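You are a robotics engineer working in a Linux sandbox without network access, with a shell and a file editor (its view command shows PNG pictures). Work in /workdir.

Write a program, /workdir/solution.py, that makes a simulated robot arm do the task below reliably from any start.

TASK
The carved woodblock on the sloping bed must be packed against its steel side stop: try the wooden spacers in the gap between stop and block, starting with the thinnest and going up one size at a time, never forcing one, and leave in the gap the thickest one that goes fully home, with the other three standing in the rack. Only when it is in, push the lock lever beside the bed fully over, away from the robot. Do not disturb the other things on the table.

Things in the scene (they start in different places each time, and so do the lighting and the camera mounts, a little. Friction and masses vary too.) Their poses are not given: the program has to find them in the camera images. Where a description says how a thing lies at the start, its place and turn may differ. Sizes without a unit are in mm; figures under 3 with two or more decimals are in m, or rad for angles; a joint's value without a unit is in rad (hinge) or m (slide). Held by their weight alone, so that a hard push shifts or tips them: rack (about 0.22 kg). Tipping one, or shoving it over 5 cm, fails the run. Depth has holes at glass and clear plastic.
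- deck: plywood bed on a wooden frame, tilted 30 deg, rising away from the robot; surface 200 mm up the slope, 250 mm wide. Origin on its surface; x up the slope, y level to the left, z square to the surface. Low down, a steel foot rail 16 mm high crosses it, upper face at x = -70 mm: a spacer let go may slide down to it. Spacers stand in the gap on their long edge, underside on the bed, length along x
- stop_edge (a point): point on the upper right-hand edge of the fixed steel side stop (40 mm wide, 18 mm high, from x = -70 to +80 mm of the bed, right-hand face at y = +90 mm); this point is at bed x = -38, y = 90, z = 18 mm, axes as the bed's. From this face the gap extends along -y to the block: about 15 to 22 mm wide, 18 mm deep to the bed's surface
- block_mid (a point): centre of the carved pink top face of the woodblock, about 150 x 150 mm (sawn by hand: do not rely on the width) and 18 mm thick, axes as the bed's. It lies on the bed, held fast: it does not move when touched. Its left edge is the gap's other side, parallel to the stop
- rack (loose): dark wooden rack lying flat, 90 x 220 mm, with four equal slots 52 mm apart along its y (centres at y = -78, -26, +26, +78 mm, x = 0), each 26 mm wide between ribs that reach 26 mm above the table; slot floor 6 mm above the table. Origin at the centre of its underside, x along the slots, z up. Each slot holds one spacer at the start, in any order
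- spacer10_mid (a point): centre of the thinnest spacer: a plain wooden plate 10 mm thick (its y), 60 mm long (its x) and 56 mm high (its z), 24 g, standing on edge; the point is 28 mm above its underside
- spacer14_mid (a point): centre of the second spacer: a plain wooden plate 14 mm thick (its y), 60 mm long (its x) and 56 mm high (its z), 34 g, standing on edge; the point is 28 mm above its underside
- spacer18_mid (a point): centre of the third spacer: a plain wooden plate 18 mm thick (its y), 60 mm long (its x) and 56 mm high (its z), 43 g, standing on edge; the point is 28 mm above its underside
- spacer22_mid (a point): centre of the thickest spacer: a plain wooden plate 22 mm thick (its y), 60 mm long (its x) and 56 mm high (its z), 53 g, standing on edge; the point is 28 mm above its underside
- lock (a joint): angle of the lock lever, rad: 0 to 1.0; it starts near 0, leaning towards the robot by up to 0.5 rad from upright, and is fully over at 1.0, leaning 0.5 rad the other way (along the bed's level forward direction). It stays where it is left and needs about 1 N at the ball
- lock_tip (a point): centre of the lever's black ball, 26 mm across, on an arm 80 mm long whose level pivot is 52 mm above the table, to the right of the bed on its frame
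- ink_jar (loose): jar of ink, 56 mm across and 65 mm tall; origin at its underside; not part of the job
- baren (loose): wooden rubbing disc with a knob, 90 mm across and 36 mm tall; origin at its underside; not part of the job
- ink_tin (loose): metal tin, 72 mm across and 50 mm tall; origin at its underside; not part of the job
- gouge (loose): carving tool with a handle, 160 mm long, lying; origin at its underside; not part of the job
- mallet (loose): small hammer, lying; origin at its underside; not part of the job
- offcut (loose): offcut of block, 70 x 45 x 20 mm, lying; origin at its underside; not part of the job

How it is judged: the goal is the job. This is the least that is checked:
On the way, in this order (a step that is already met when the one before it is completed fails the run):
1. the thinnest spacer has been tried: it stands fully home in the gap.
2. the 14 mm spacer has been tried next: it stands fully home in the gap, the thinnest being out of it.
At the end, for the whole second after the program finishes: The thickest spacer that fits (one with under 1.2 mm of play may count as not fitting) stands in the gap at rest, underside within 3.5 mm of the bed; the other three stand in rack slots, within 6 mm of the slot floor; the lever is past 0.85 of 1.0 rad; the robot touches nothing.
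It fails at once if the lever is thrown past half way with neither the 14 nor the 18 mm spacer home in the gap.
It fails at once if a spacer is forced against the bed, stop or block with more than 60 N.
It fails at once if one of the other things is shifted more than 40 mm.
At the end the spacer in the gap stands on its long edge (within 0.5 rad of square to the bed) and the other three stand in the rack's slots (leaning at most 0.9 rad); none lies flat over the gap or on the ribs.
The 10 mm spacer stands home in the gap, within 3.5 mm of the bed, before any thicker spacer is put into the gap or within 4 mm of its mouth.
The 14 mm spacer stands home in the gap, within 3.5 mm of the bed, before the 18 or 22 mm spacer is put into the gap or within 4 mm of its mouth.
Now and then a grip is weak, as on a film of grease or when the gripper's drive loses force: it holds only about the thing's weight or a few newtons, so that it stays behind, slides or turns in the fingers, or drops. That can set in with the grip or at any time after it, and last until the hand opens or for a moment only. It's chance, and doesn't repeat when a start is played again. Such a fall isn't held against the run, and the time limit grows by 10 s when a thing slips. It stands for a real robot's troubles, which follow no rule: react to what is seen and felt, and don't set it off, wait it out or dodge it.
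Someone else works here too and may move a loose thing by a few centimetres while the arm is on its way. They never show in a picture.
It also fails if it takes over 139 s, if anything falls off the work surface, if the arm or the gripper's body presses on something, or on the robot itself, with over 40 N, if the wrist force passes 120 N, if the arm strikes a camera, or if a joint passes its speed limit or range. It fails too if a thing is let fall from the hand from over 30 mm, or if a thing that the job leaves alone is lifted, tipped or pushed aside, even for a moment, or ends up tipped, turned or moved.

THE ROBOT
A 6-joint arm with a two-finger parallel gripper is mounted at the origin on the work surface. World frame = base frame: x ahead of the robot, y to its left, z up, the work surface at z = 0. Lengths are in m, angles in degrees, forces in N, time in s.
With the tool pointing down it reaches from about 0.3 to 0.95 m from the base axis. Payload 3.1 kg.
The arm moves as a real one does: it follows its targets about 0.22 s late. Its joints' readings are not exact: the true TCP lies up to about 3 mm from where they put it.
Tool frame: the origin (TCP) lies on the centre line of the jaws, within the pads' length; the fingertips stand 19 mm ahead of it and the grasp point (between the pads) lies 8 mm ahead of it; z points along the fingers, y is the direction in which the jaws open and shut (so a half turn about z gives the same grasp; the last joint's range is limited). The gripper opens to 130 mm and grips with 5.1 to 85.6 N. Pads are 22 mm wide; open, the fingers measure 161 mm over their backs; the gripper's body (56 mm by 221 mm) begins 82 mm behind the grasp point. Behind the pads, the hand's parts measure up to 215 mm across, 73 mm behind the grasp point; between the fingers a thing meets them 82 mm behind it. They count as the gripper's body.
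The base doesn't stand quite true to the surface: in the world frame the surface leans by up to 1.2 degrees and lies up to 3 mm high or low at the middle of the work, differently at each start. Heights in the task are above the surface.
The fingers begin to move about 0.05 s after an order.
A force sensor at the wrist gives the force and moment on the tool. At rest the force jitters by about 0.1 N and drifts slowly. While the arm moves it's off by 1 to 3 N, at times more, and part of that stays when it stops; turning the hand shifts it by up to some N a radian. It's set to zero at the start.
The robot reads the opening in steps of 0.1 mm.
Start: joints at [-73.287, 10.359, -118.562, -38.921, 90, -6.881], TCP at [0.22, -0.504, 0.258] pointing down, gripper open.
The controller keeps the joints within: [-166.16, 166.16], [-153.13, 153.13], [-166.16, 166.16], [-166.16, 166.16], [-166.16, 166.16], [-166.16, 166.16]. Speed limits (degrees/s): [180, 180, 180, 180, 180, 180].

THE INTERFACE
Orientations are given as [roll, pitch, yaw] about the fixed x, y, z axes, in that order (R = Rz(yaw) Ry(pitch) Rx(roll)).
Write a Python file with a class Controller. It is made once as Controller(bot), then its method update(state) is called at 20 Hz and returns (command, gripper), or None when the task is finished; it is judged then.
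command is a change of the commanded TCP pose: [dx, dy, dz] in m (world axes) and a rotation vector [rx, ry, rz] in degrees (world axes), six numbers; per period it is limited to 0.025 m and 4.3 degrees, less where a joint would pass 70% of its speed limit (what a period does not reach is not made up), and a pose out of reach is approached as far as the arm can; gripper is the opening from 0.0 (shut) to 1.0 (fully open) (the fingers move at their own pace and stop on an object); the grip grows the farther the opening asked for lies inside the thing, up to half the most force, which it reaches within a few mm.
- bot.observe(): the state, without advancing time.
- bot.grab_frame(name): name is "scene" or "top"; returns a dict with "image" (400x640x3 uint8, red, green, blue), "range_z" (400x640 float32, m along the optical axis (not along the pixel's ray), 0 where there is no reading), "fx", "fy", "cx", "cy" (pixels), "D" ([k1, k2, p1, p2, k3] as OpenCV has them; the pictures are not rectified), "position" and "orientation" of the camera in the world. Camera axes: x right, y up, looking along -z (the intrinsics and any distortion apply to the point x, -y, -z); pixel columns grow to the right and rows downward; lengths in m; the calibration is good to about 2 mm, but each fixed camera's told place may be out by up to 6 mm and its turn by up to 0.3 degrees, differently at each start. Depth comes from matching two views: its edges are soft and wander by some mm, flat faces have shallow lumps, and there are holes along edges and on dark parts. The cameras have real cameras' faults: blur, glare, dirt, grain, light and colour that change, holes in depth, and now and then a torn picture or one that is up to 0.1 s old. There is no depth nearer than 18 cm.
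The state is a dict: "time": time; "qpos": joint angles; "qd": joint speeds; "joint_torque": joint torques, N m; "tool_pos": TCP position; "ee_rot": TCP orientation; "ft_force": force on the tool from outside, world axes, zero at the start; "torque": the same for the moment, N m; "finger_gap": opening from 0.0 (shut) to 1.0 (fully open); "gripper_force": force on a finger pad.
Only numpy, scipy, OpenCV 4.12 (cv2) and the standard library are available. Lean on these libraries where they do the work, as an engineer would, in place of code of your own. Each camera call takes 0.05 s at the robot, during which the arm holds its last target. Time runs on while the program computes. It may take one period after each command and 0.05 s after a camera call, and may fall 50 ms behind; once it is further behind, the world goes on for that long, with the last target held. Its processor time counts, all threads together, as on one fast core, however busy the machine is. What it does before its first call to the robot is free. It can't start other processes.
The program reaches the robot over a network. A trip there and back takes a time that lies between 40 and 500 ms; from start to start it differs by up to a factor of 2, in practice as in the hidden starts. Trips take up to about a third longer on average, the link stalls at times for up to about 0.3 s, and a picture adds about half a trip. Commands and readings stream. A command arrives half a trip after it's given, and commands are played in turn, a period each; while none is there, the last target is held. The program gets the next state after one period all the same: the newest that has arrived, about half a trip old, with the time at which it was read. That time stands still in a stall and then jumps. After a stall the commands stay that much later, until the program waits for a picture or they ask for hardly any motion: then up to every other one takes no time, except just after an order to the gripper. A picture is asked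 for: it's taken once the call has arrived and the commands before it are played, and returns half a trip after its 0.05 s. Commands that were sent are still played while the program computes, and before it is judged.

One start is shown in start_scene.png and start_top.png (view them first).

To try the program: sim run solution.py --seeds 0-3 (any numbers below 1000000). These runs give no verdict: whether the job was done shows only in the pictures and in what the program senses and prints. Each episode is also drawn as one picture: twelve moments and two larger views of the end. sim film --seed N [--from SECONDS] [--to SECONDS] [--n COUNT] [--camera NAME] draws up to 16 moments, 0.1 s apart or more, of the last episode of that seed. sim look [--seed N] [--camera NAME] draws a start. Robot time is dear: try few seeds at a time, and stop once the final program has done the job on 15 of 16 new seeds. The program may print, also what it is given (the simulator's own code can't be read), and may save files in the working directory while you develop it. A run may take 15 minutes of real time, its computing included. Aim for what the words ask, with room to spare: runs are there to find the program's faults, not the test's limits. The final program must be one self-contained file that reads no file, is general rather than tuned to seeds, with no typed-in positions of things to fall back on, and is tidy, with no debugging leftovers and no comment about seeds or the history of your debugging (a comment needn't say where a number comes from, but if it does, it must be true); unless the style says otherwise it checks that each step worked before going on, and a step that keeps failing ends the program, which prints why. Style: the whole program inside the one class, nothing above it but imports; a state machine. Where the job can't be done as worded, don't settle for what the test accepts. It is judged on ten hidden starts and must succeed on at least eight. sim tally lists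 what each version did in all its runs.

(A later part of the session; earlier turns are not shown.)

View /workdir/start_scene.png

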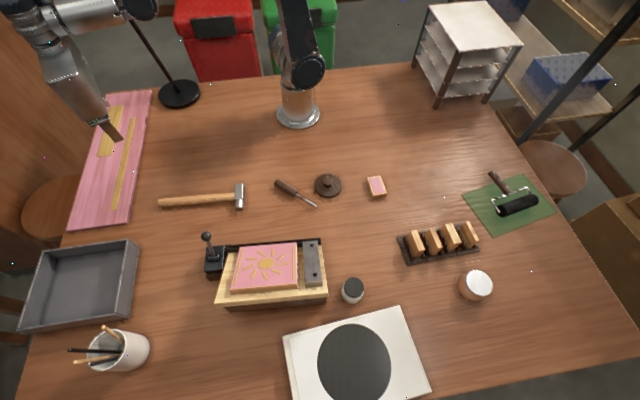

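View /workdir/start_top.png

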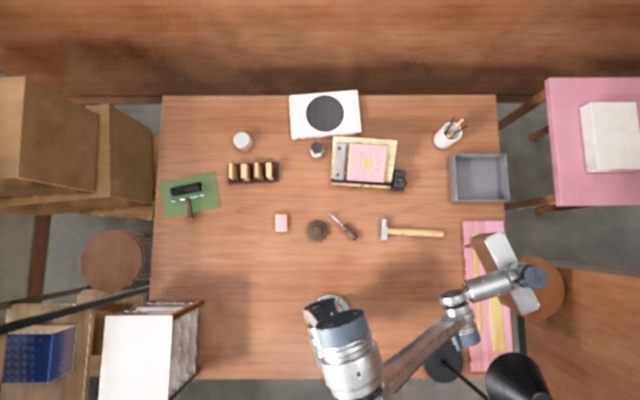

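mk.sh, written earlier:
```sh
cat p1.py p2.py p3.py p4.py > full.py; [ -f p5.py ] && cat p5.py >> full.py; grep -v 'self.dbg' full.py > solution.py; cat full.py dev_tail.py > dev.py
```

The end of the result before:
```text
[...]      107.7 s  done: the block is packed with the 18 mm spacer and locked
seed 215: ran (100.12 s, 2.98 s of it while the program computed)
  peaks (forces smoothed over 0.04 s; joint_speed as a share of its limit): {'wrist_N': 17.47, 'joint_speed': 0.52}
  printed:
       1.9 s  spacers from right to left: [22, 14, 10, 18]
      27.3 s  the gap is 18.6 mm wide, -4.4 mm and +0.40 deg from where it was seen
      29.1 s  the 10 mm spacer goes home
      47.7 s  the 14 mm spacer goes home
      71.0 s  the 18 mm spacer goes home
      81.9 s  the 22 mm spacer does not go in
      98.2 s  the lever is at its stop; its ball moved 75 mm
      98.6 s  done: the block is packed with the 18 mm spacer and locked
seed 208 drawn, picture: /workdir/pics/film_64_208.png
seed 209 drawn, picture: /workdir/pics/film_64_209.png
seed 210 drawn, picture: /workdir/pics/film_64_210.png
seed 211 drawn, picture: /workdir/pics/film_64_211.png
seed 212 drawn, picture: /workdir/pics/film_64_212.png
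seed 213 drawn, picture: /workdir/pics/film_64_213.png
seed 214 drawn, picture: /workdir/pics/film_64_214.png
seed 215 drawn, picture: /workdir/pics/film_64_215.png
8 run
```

```bash
cd /workdir && python3 -c "
import cv2,glob
for f in sorted(glob.glob('pics/film_56_20*.png')+glob.glob('pics/film_64_2*.png')): print(f,cv2.imread(f).shape)"; sim tally | tail -30
```

View /workdir/pics/film_64_211.png

```text
pics/film_56_200.png (1125, 1200, 3)
pics/film_56_201.png (1125, 1200, 3)
pics/film_56_202.png (1125, 1200, 3)
pics/film_56_203.png (1125, 1200, 3)
pics/film_56_204.png (1125, 1200, 3)
pics/film_56_205.png (1125, 1200, 3)
pics/film_56_206.png (1125, 1200, 3)
pics/film_56_207.png (1125, 1200, 3)
pics/film_64_208.png (1125, 1200, 3)
pics/film_64_209.png (1125, 1200, 3)
pics/film_64_210.png (1125, 1200, 3)
pics/film_64_211.png (1125, 1200, 3)
pics/film_64_212.png (1125, 1200, 3)
pics/film_64_213.png (1125, 1200, 3)
pics/film_64_214.png (1125, 1200, 3)
pics/film_64_215.png (1125, 1200, 3)
versions 1-4: 10 runs
version 5, dev.py: 6 runs, on seeds 2-7; peak wrist force 24 N, highest fall 0 mm, largest shift of a thing to be left alone 0 mm
version 6, drop.py: 3 runs, on seeds 8-10; peak wrist force 0 N, highest fall 0 mm, largest shift of a thing to be left alone 0 mm
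version 7, drop.py: 3 runs, on seeds 8-10; peak wrist force 4 N, highest fall 125 mm, largest shift of a thing to be left alone 67 mm
version 8, drop.py: 4 runs, on seeds 11-14; peak wrist force 26 N, highest fall 114 mm, largest shift of a thing to be left alone 0 mm
version 9, dev.py: 4 runs, on seeds 15-18; peak wrist force 28 N, highest fall 1 mm, largest shift of a thing to be left alone 0 mm
version 10, dev.py: 4 runs, on seeds 19-22; peak wrist force 20 N, highest fall 3 mm, largest shift of a thing to be left alone 0 mm
version 11, drop.py: 3 runs, on seeds 11-13; peak wrist force 22 N, highest fall 132 mm, largest shift of a thing to be left alone 0 mm
version 12, solution.py: 8 runs, on seeds 100-107; peak wrist force 93 N, highest fall 14 mm, largest shift of a thing to be left alone 0 mm
version 13, sv.py: 1 runs, on seeds 105; peak wrist force 0 N, highest fall 0 mm, largest shift of a thing to be left alone 0 mm
version 14, dev.py: 1 runs, on seeds 105; peak wrist force 24 N, highest fall 0 mm, largest shift of a thing to be left alone 0 mm
version 15, slip.py: 1 runs, on seeds 103; peak wrist force 19 N, highest fall 1 mm, largest shift of a thing to be left alone 0 mm
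version 16, solution.py as it stands: 16 runs, on seeds 200-215; peak wrist force 29 N, highest fall 1 mm, largest shift of a thing to be left alone 0 mm
```

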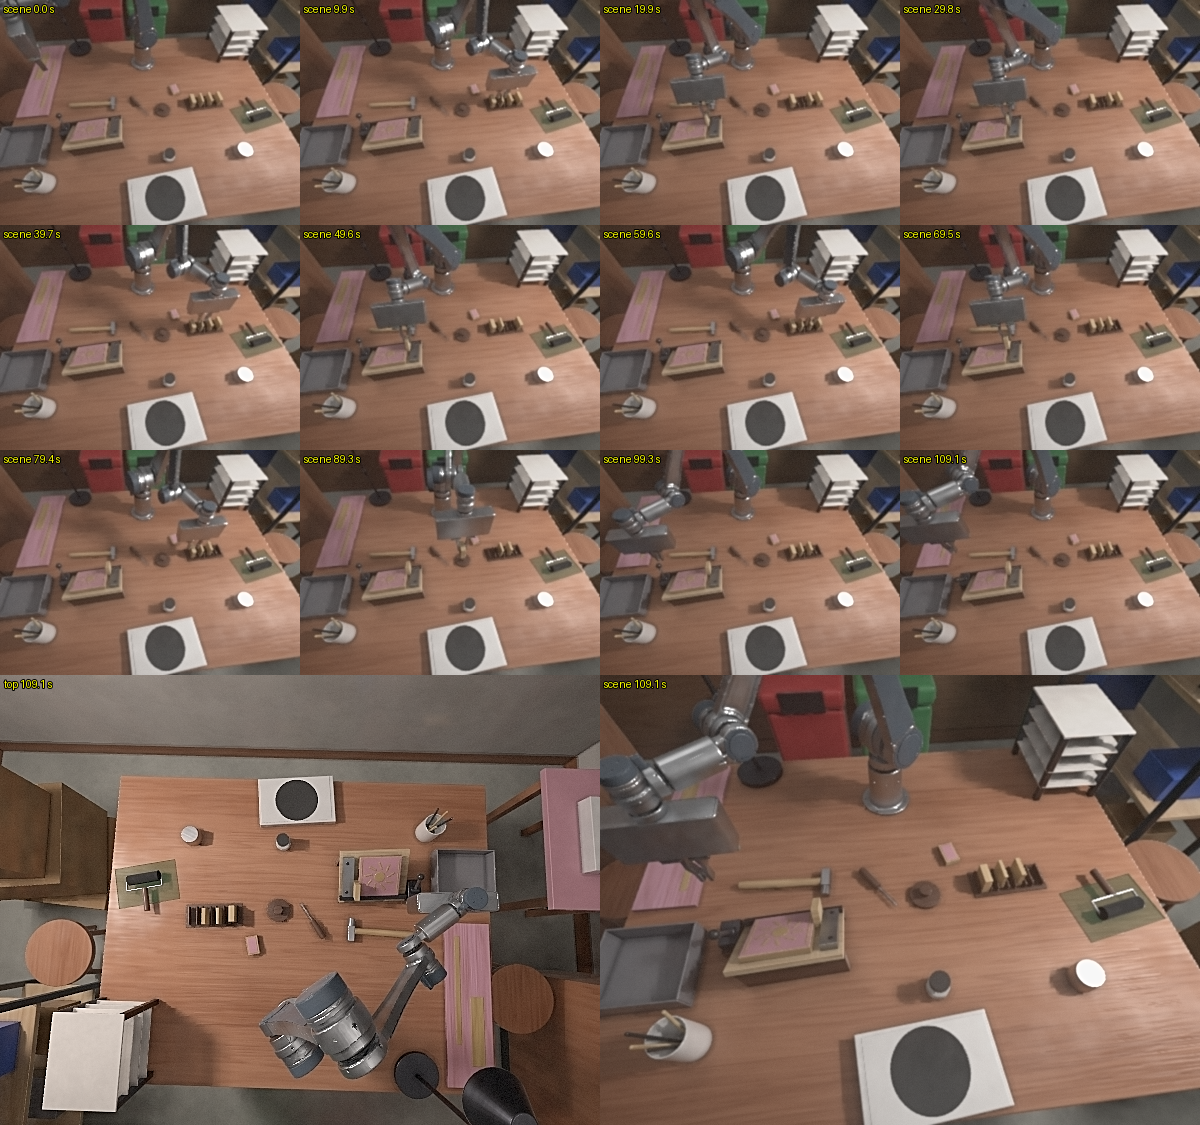

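```bash
cd /workdir && python3 -c "
import cv2,glob,numpy as np
fs=sorted(glob.glob('pics/film_56_20*.png')+glob.glob('pics/film_64_2*.png'))
for k in range(4):
    ims=[]
    for f in fs[4*k:4*k+4]:
        im=cv2.imread(f)[675:]
        a=im[90:350,90:520]; b=im[90:350,630:1150]
        r=cv2.resize(np.hstack([a,b]),None,fx=1.7,fy=1.7,interpolation=cv2.INTER_CUBIC)
        cv2.putText(r,f[-7:-4],(5,25),0,0.9,(0,255,255),2); ims.append(r)
    cv2.imwrite(f'ends{k}.png',np.vstack(ims))
"; sim tally | head -20
```

View /workdir/ends0.png

View /workdir/ends1.png

View /workdir/ends2.png

View /workdir/ends3.png

```text
versions 1-4: 10 runs
version 5, dev.py: 6 runs, on seeds 2-7; peak wrist force 24 N, highest fall 0 mm, largest shift of a thing to be left alone 0 mm
version 6, drop.py: 3 runs, on seeds 8-10; peak wrist force 0 N, highest fall 0 mm, largest shift of a thing to be left alone 0 mm
version 7, drop.py: 3 runs, on seeds 8-10; peak wrist force 4 N, highest fall 125 mm, largest shift of a thing to be left alone 67 mm
version 8, drop.py: 4 runs, on seeds 11-14; peak wrist force 26 N, highest fall 114 mm, largest shift of a thing to be left alone 0 mm
version 9, dev.py: 4 runs, on seeds 15-18; peak wrist force 28 N, highest fall 1 mm, largest shift of a thing to be left alone 0 mm
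version 10, dev.py: 4 runs, on seeds 19-22; peak wrist force 20 N, highest fall 3 mm, largest shift of a thing to be left alone 0 mm
version 11, drop.py: 3 runs, on seeds 11-13; peak wrist force 22 N, highest fall 132 mm, largest shift of a thing to be left alone 0 mm
version 12, solution.py: 8 runs, on seeds 100-107; peak wrist force 93 N, highest fall 14 mm, largest shift of a thing to be left alone 0 mm
version 13, sv.py: 1 runs, on seeds 105; peak wrist force 0 N, highest fall 0 mm, largest shift of a thing to be left alone 0 mm
version 14, dev.py: 1 runs, on seeds 105; peak wrist force 24 N, highest fall 0 mm, largest shift of a thing to be left alone 0 mm
version 15, slip.py: 1 runs, on seeds 103; peak wrist force 19 N, highest fall 1 mm, largest shift of a thing to be left alone 0 mm
version 16, solution.py as it stands: 16 runs, on seeds 200-215; peak wrist force 29 N, highest fall 1 mm, largest shift of a thing to be left alone 0 mm
```

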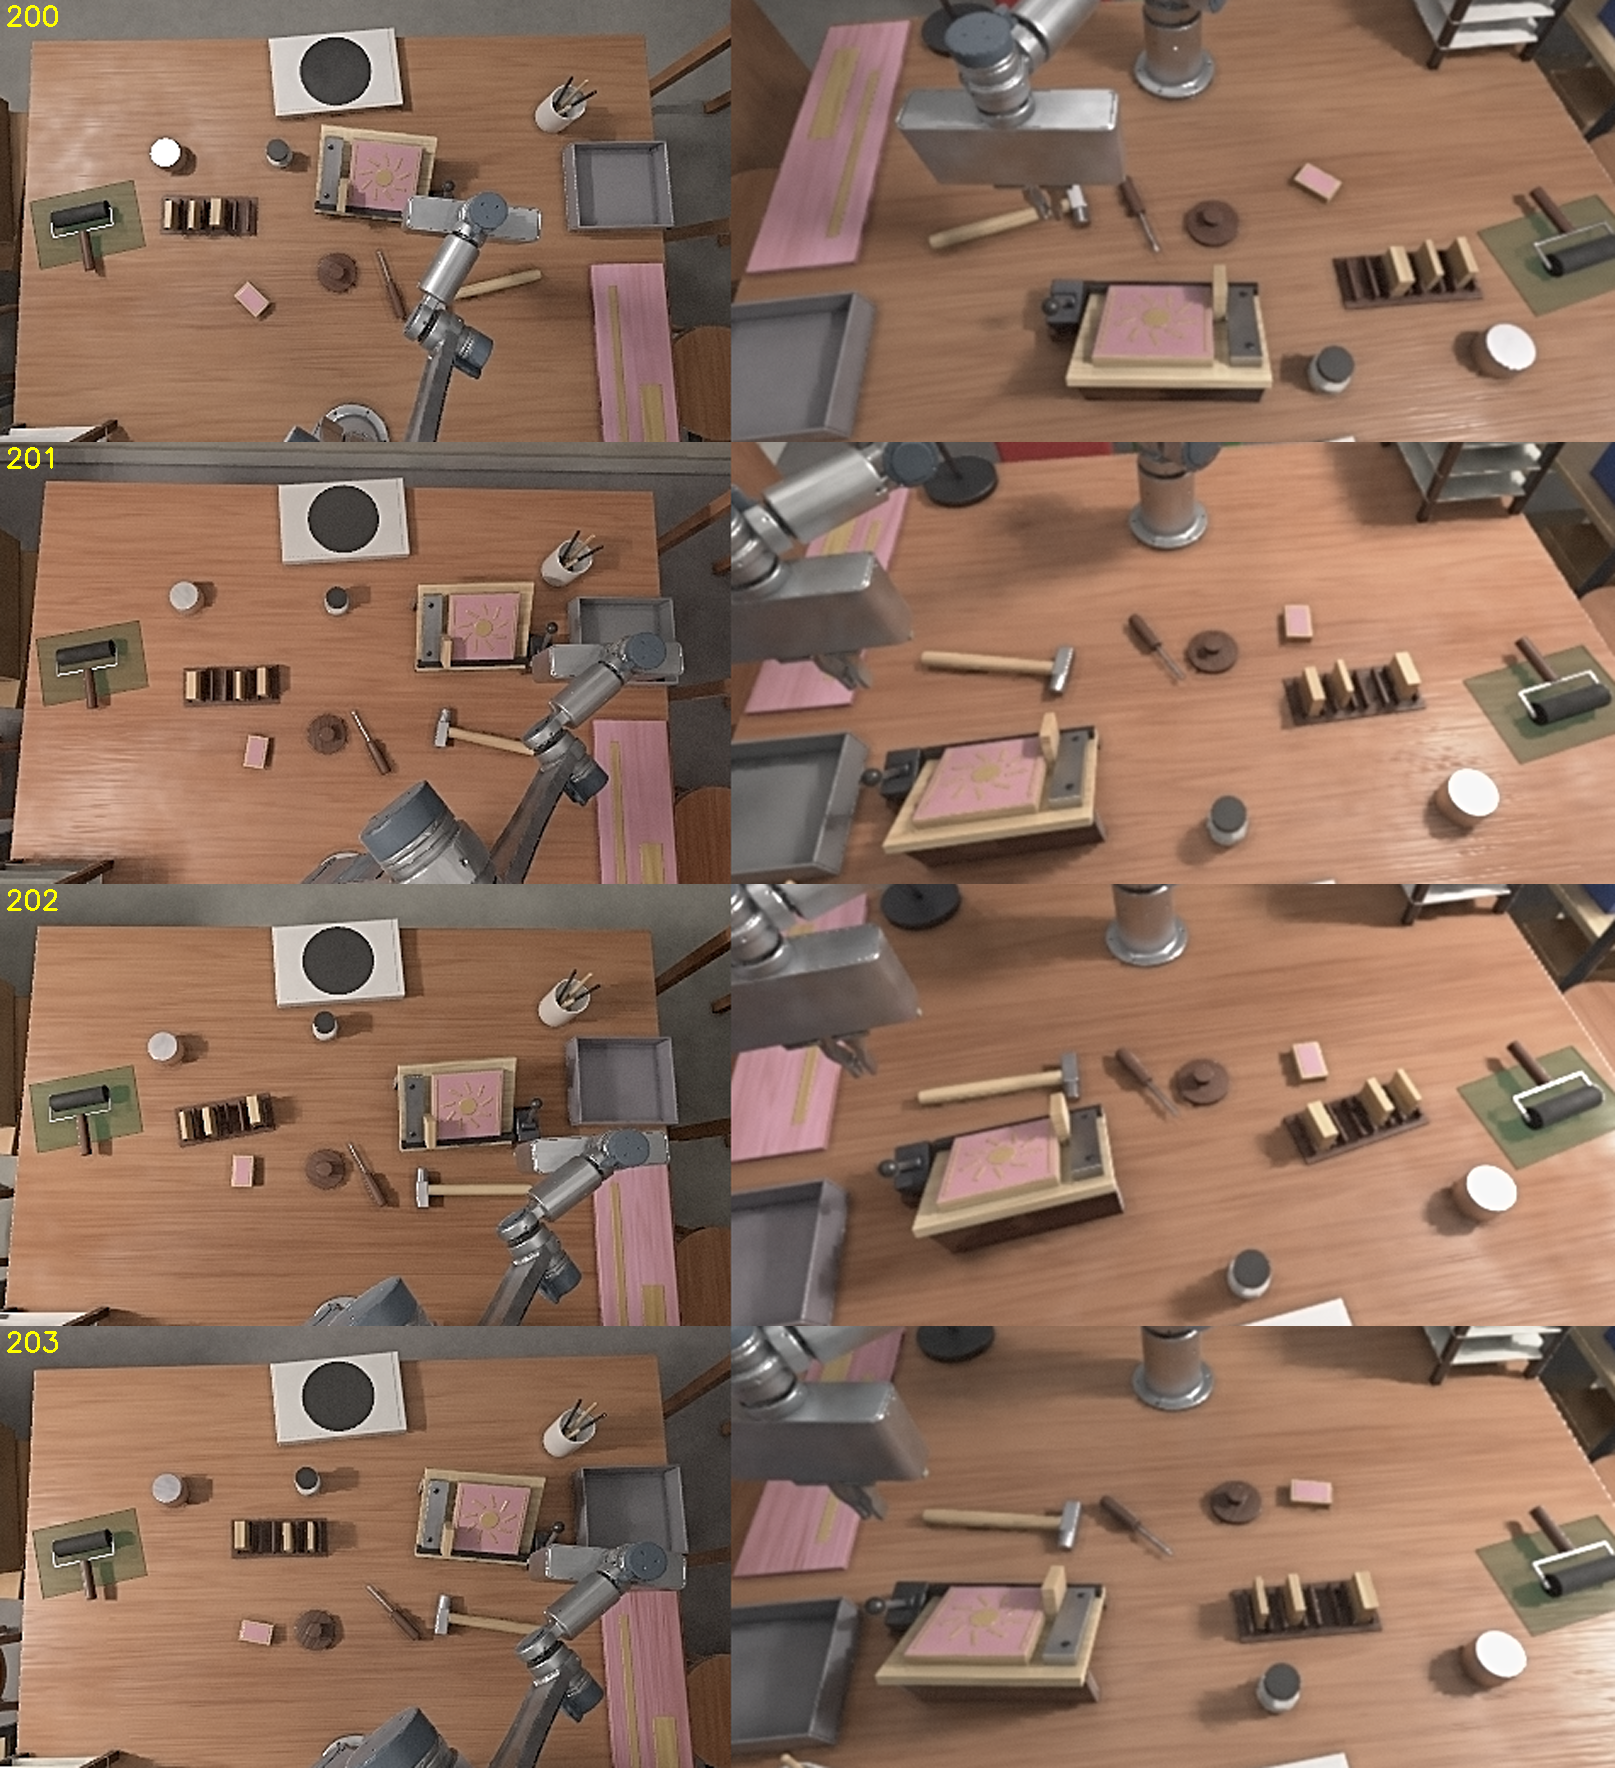

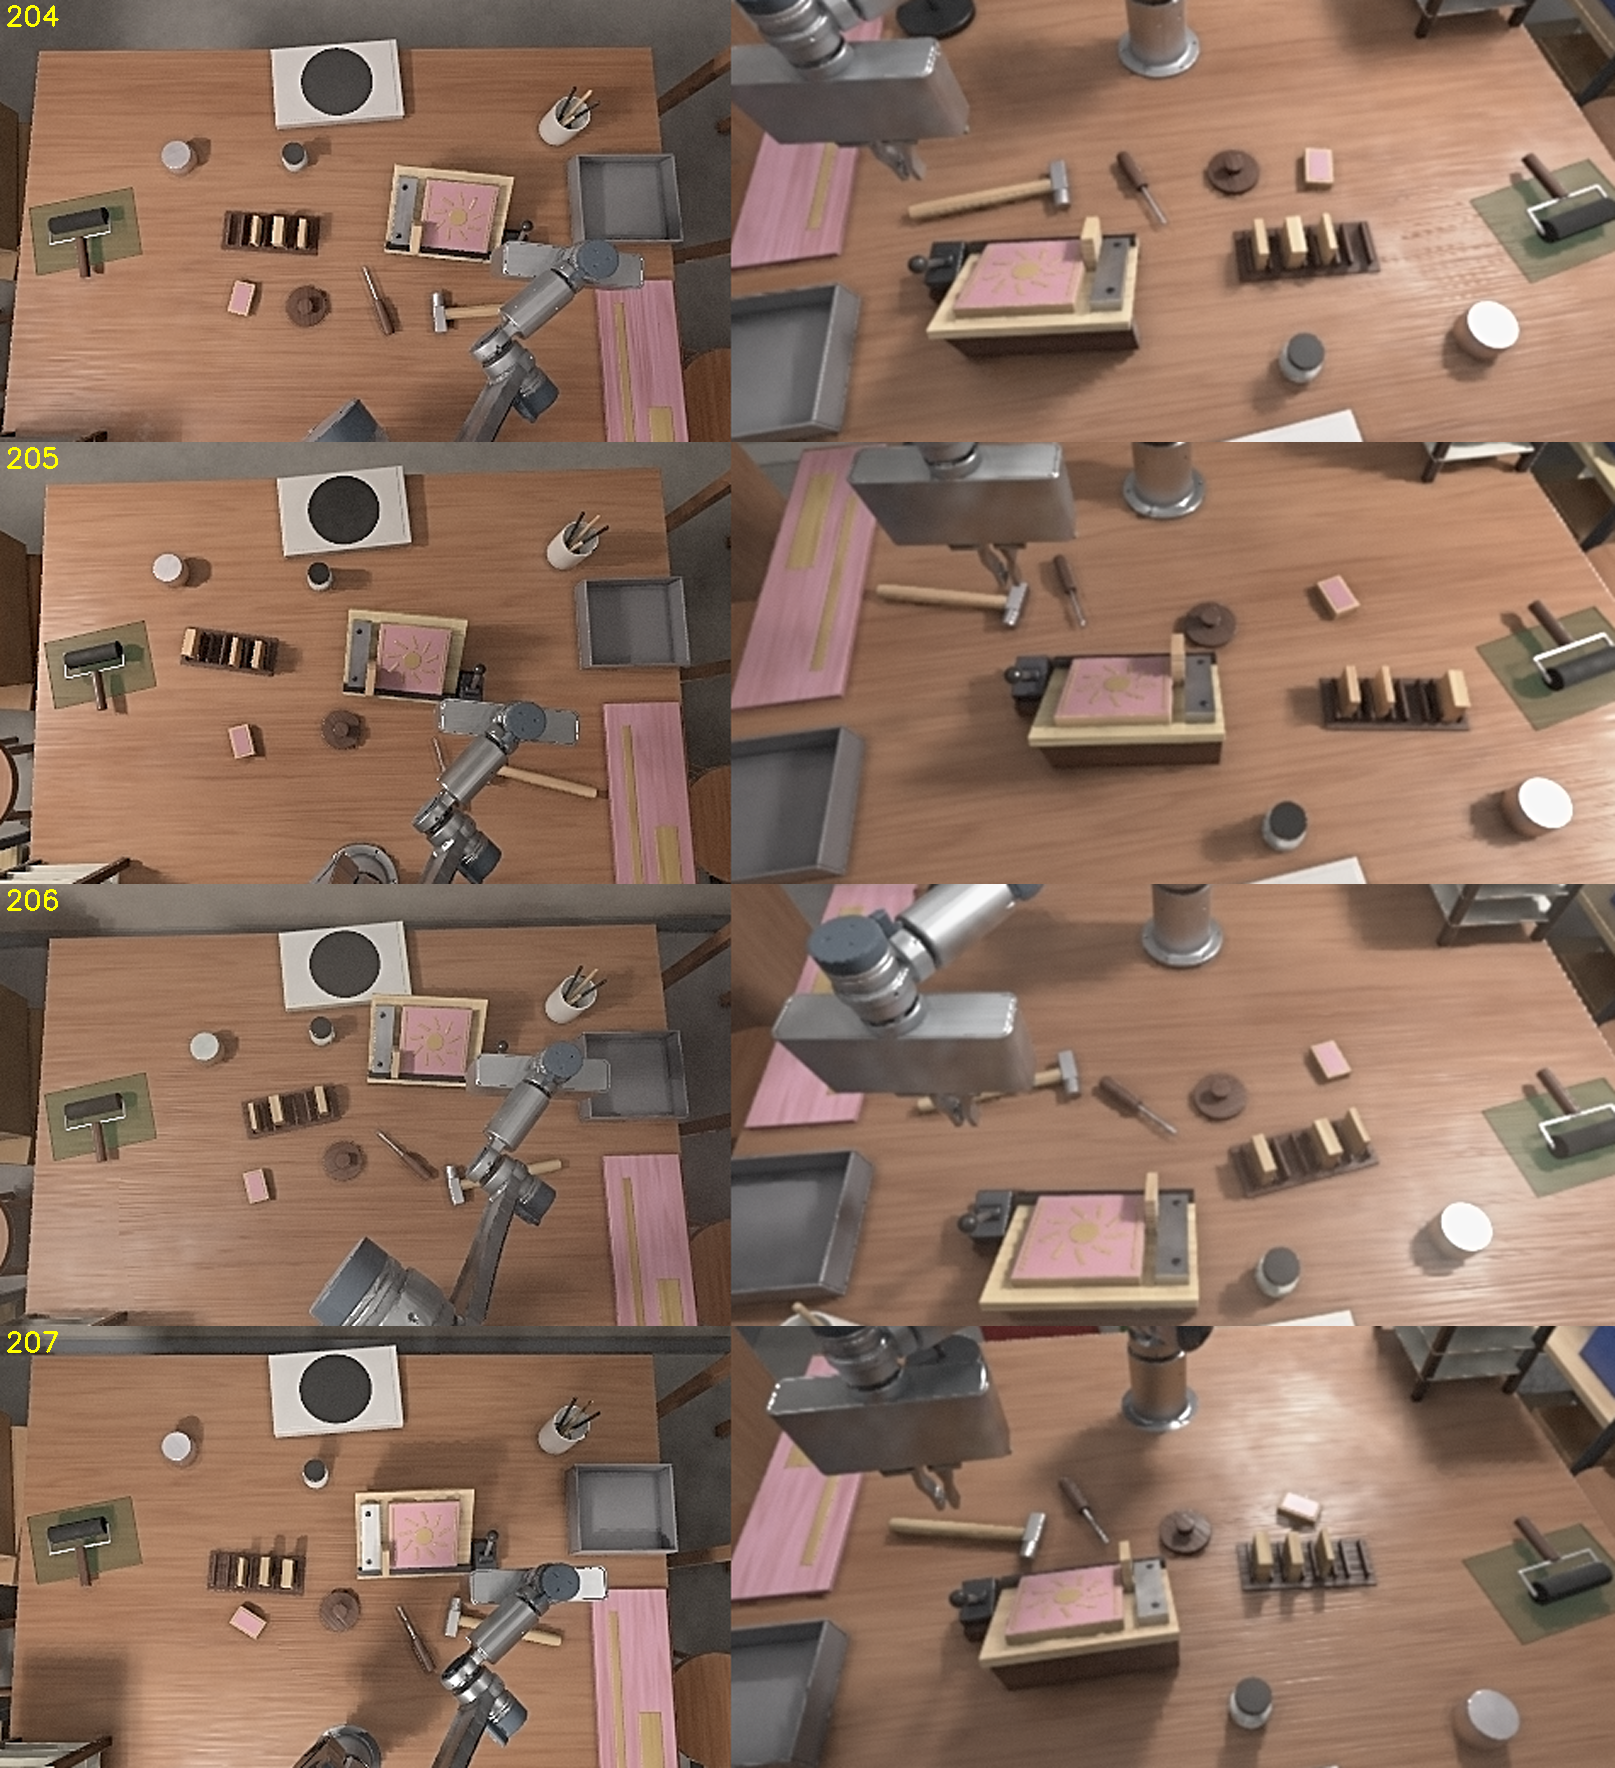

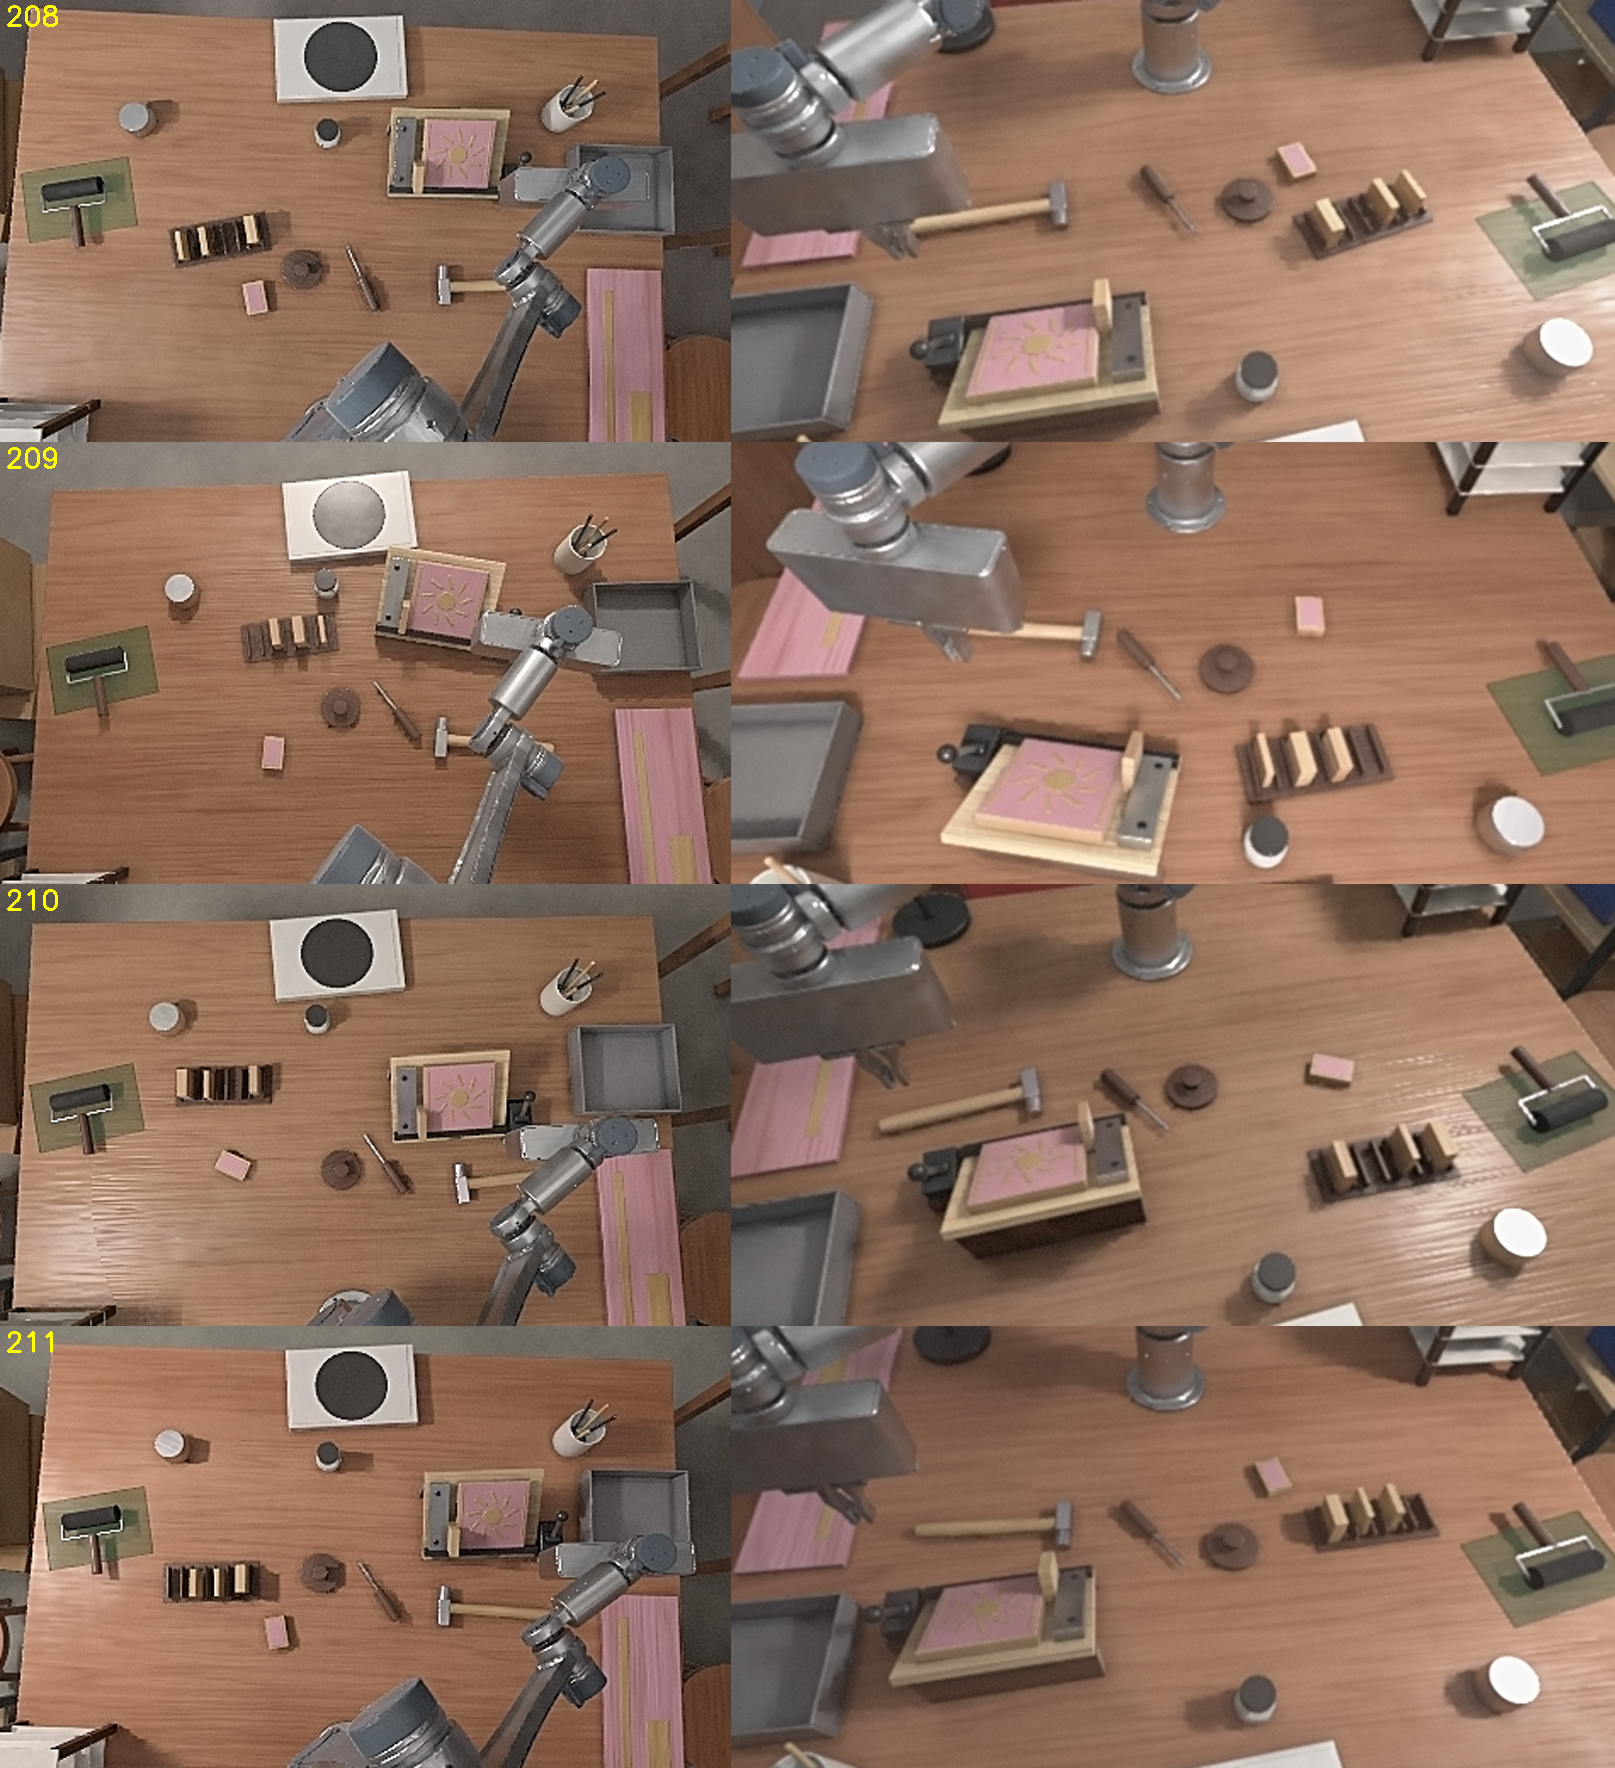

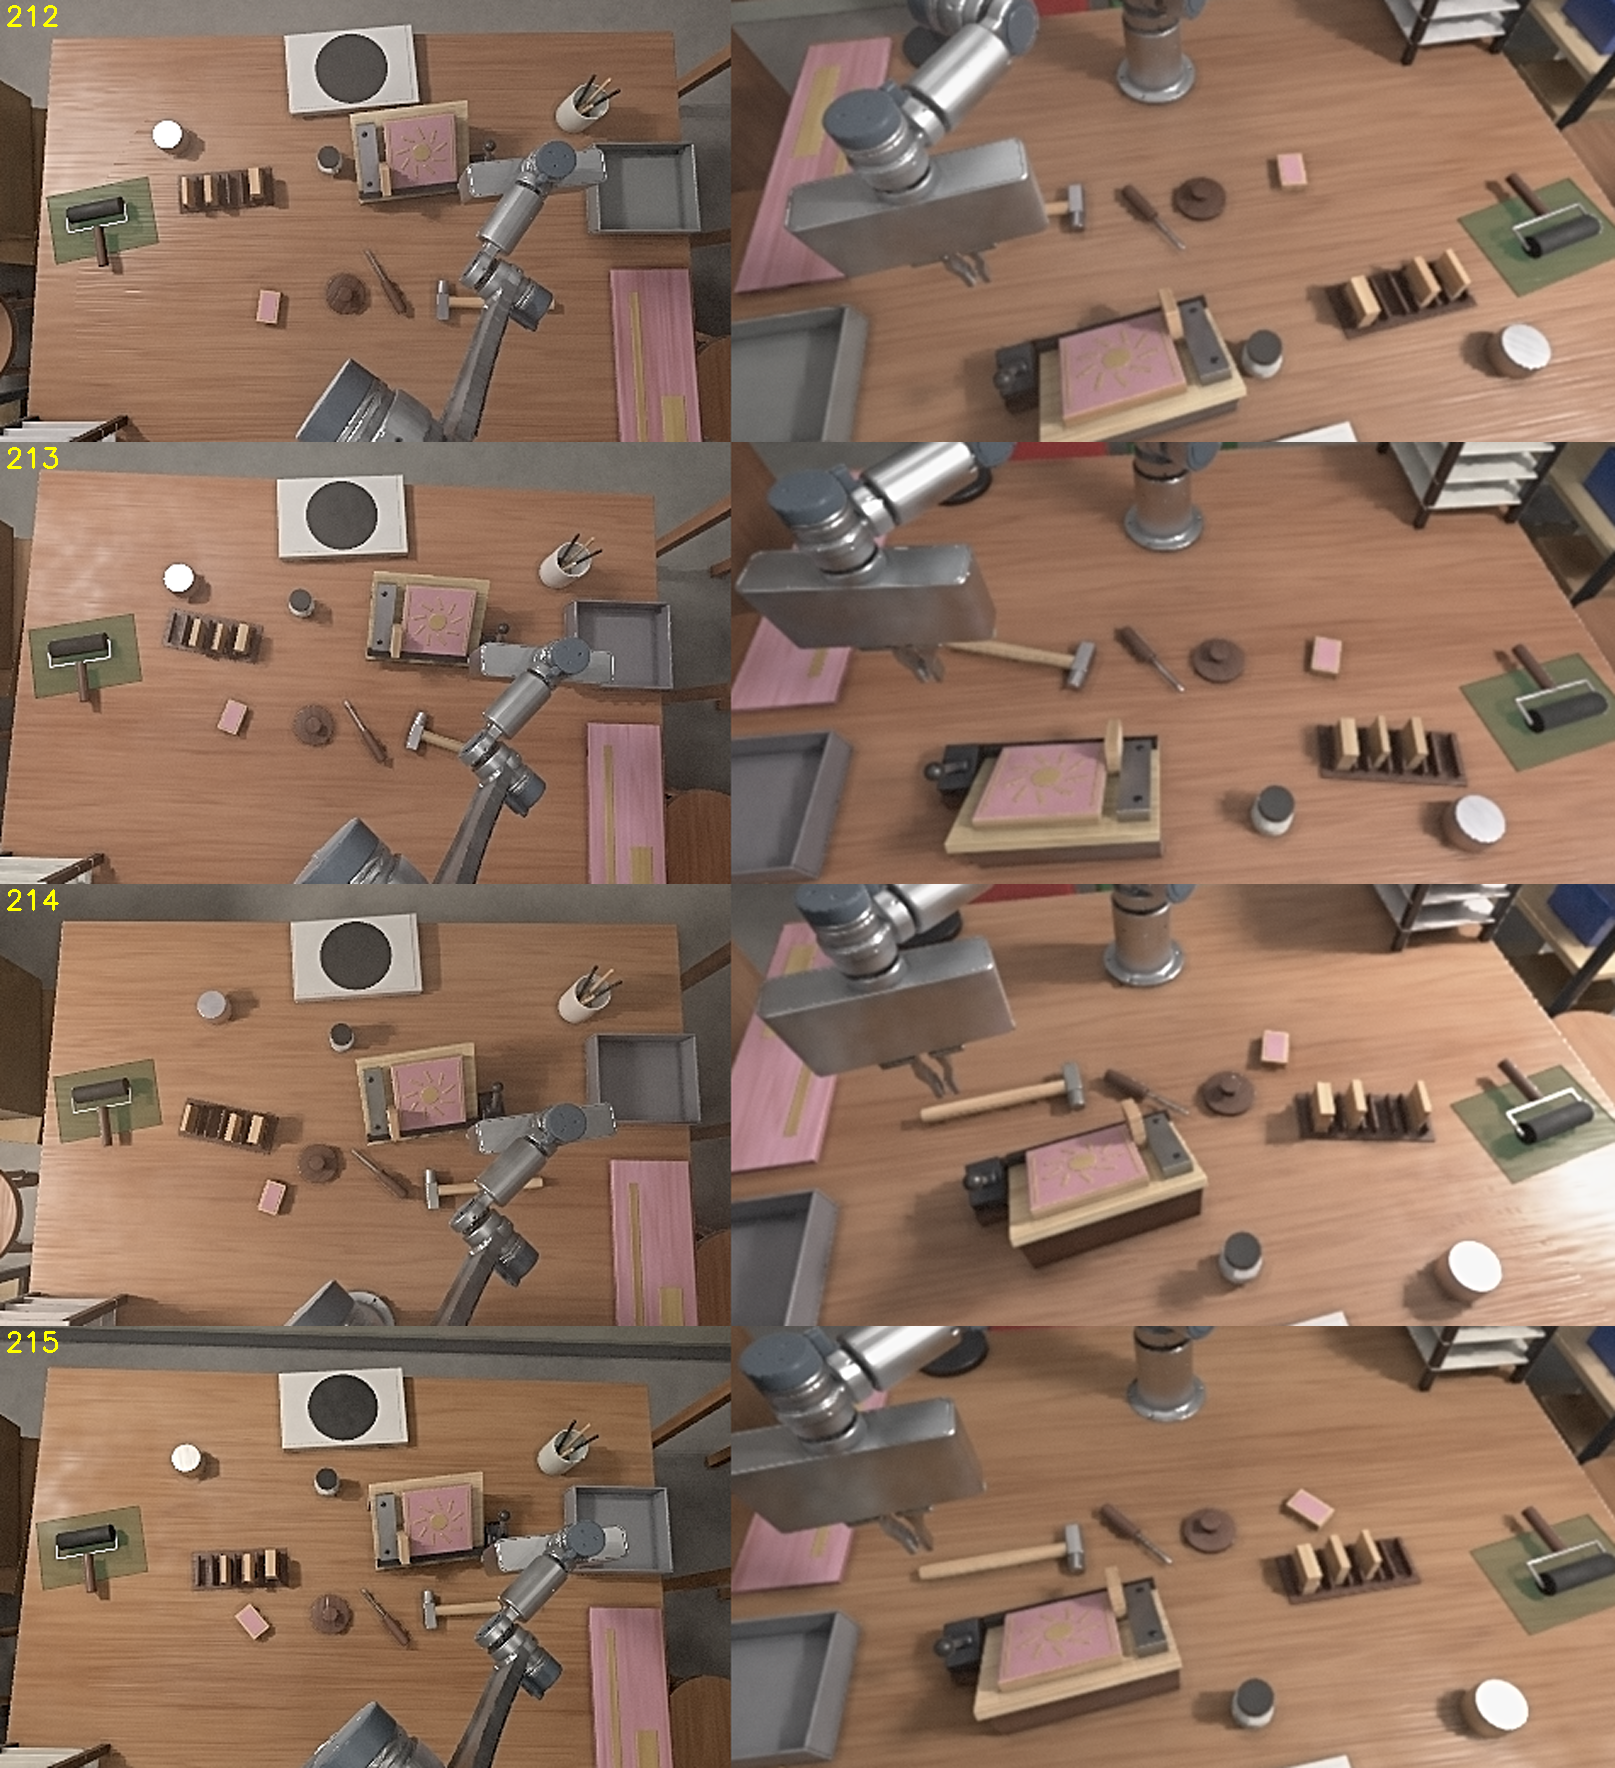

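```bash
cd /workdir && md5sum solution.py && wc -l solution.py && python3 - <<'E'
import ast,re
s=open('solution.py').read(); t=ast.parse(s)
print([type(n).__name__ for n in t.body])
c=t.body[-1]
names=[n.name for n in c.body if isinstance(n,ast.FunctionDef)]+[x.id for n in c.body if isinstance(n,ast.Assign) for tt in n.targets for x in ast.walk(tt) if isinstance(x,ast.Name)]
print('unused:',[n for n in names if len(re.findall(r'\b'+n+r'\b',s))<2])
E
grep -n -i -E "seed|dbg|debug|\bopen\(|pickle|imwrite|np\.(save|load)|TODO" solution.py; grep -n -i -B6 -A6 "no time\|time is short\|short of time" solution.py | head -60; sed -n 1,30p solution.py
```

```text
eb40c332c38fb094d14ae47618b0173a  solution.py
1558 solution.py
['Import', 'Import', 'Import', 'ImportFrom', 'ImportFrom', 'ImportFrom', 'ImportFrom', 'ClassDef']
unused: ['__init__', 'update', 'touch_down']
188-
189-    def choose(self):
190-        """Go up one size at a time until one is refused; the last that went home is the packing."""
191-        yield from ()
192-        due, packed = self.due(), self.in_gap is not None and self.in_gap == self.best
193-        if due is not None and packed and self.deadline - self.now["time"] < (32 if self.held else 42):
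194:            self.report(f"no time to offer the {due} mm spacer, which is thicker than the gap was felt to be")
195-            self.refused, due = due, None
196-        if self.held:
197-            return "offer" if self.size == due and (packed or self.in_gap is None) else "put_back"
198-        if self.in_gap is not None and not packed:
199-            self.size = self.in_gap
200-            return "take_out"
import itertools

import cv2
import numpy as np
from scipy import ndimage
from scipy.optimize import least_squares
from scipy.spatial import cKDTree
from scipy.spatial.transform import Rotation


class Controller:
    """Packs the woodblock with the thickest spacer that fits, then throws the lock lever.

    A state machine: each state is a generator method that yields once per control period
    and returns the name of the next state.

        survey -> choose
        choose -> fetch | offer | put_back | take_out | lock
        offer -> seat -> gauge (first time only) -> stand -> take_out | choose
        lock -> finish
        any state that loses its spacer -> search -> retrieve <-> set_down

    The cameras find things to a few millimetres; the gap is then measured by touch. Readings
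    arrive late, so contacts are made either slowly or by a move that ends just past the
    surface. Lengths are in metres and angles in degrees; spacers go by their thickness in mm.
    """

    SIZES = (10, 14, 18, 22)
    LENGTH, HEIGHT = 0.060, 0.056
    SLOT_Y = (-0.078, -0.026, 0.026, 0.078)
```

```bash
cd /workdir && grep -n "touch_down" solution.py p?.py; grep -n -A22 "def touch_down" solution.py; grep -n getattr solution.py
```

```text
solution.py:885:    def touch_down(self, distance):
p3.py:318:    def touch_down(self, distance):
885:    def touch_down(self, distance):
886-        """Sink until the table is felt, and stay at that height."""
887-        if (yield from self.creep(np.array([0, 0, -1.0]), distance, 0.005, 1.5)):
888-            yield from self.travel((self.raised(self.target, self.now["tool_pos"][2]), self.SLOW))
889-
890-    def creep(self, direction, distance, speed, threshold=2.5, linger=True):
891-        """Move slowly until a force opposes the motion; True if it does. linger awaits late readings."""
892-        steps = int(np.ceil(distance / (speed * self.PERIOD)))
893-        for step in range(steps + linger * round((self.trip + 0.35) / self.PERIOD)):
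894-            if self.dropped():
895-                return False
896-            if step < steps:
897-                self.target = self.pose(*(direction * distance / steps)) @ self.target
898-            yield
899-            if step * self.PERIOD > self.trip + 0.1 and -(self.force() @ direction) > threshold:
900-                return True
901-        return False
902-
903-    # ------------------------------------------------------------------ geometry
904-
905-    @staticmethod
906-    def pose(x=0.0, y=0.0, z=0.0, roll=0.0, pitch=0.0, yaw=0.0):
907-        frame = np.eye(4)
```

```bash
cd /workdir && md5sum solution.py && grep -n "touch_down" solution.py; grep -n -A55 "def set_down" solution.py; grep -n -A32 "def update" solution.py
```

```text
eb40c332c38fb094d14ae47618b0173a  solution.py
885:    def touch_down(self, distance):
553:    def set_down(self):
554-        """Put a retrieved spacer on open ground, turned so that it can be gripped better."""
555-        self.setback("the fallen spacer needs another grip", 4)
556-        placing = self.pose(z=self.table_error) @ self.placing
557-        yield from self.hop_to(self.pose(z=0.02) @ placing)
558-        self.ease_grip()
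559-        if not (yield from self.still_held()):
560-            return "search"
561-        yield from self.hover(self.pose(z=0.006) @ placing)
562-        landed = yield from self.creep(np.array([0, 0, -1.0]), 0.02, 0.004, 1.5)
563-        yield from self.travel((self.raised(self.target, self.now["tool_pos"][2]), self.SLOW))
564-        yield from self.release()
565-        yield from self.travel((placing @ self.pose(z=-0.03), self.NEAR))
566-        return "retrieve" if landed else "search"
567-
568-    # ------------------------------------------------------------------ parts of states
569-
570-    def due(self):
571-        """The spacer that has to go to the gap next, or None when the packing is settled.
572-
573-        One that leaves no room for the next size is left in, and that size is offered beside it.
574-        """
575-        following = None if self.refused else next((s for s in self.SIZES if s > (self.best or 0)), None)
576-        if self.in_gap != self.best and (following is None or self.play(following) < -self.GAUGE_ERROR):
577-            return self.best
578-        return following
579-
580-    def play(self, size):
581-        return self.gap - size / 1000
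582-
583-    def refuse(self):
584-        """The spacer did not go in: it is too thick, unless the gap is known to have room for it."""
585-        if self.best is None or self.play(self.size) > 0.001:
586-            self.setback(f"the {self.size} mm spacer should fit but does not go in", 2)
587-        else:
588-            self.refused = self.size
589-            self.report(f"the {self.size} mm spacer does not go in")
590-        return "put_back"
591-
592-    def check_by_eye(self):
593-        """A spacer that may have slid in the fingers has been let go here: see how it stands."""
594-        self.lost_at = self.target[:3, 3]
595-        return "search"
596-
597-    def choose_hold(self):
598-        """Grip the spacers squarely, or with just the lean that keeps the elbow open at a near bed."""
599-        for lean in range(0, 31, 3):
600-            corner = self.PAD / 2 * (np.cos(np.radians(lean)) + np.sin(np.radians(lean)))
601-            self.hold = self.pose(z=self.TIP_HEIGHT + corner, pitch=lean) @ self.pose(z=self.GRASP_POINT, roll=180)
602-            if all((self.arm_at(self.at_gap(0, z))[0][2:4] > (-159, -150)).all() for z in (0, 0.035)):
603-                return
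604-        raise RuntimeError("the bed is too near to be reached")
605-
606-    def at_gap(self, y, z):
607-        """Tool pose with a held spacer y off the middle of the gap and z above the bed."""
608-        return self.bed @ self.pose(self.station, self.gap_y + y, z) @ self.hold
108:    def update(self, state):
109-        self.record(state)
110-        if self.target is None:
111-            self.target = self.park = self.tool()
112-        self.sent = self.target
113-        while self.state is not None:
114-            try:
115-                next(self.steps)
116-            except StopIteration as end:
117-                self.state = end.value
118-                if self.state is not None:
119-                    self.steps = self.states[self.state]()
120-            except RuntimeError as reason:
121-                print(f"Giving up in state '{self.state}': {reason}")
122-                self.state = None
123-            else:
124-                shift, turn = self.difference(self.sent, self.target)
125-                return [*shift, *turn], self.opening / self.STROKE
126-        return None
127-
128-    def report(self, text):
129-        print(f"{self.now['time']:6.1f} s  {text}")
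130-
131-    def setback(self, reason, limit=3):
132-        """Count a failed step; one that keeps failing ends the program."""
133-        self.failures[reason] = self.failures.get(reason, 0) + 1
134-        if self.failures[reason] > limit:
135-            raise RuntimeError(f"{reason} ({limit + 1} times)")
136-        self.report(reason)
137-
138-    # ------------------------------------------------------------------ states
139-
140-    def survey(self):
```

```bash
cd /workdir && cp solution.py /tmp/tested.py && sed -n 318,322p p3.py && sed -i 318,322d p3.py && sh mk.sh; diff /tmp/tested.py solution.py; python3 -c "import solution; print('imports ok', hasattr(solution.Controller,'update'))"
```

```text
    def touch_down(self, distance):
        """Sink until the table is felt, and stay at that height."""
        if (yield from self.creep(np.array([0, 0, -1.0]), distance, 0.005, 1.5)):
            yield from self.travel((self.raised(self.target, self.now["tool_pos"][2]), self.SLOW))

885,889d884
<     def touch_down(self, distance):
<         """Sink until the table is felt, and stay at that height."""
<         if (yield from self.creep(np.array([0, 0, -1.0]), distance, 0.005, 1.5)):
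<             yield from self.travel((self.raised(self.target, self.now["tool_pos"][2]), self.SLOW))
< 
imports ok True
```

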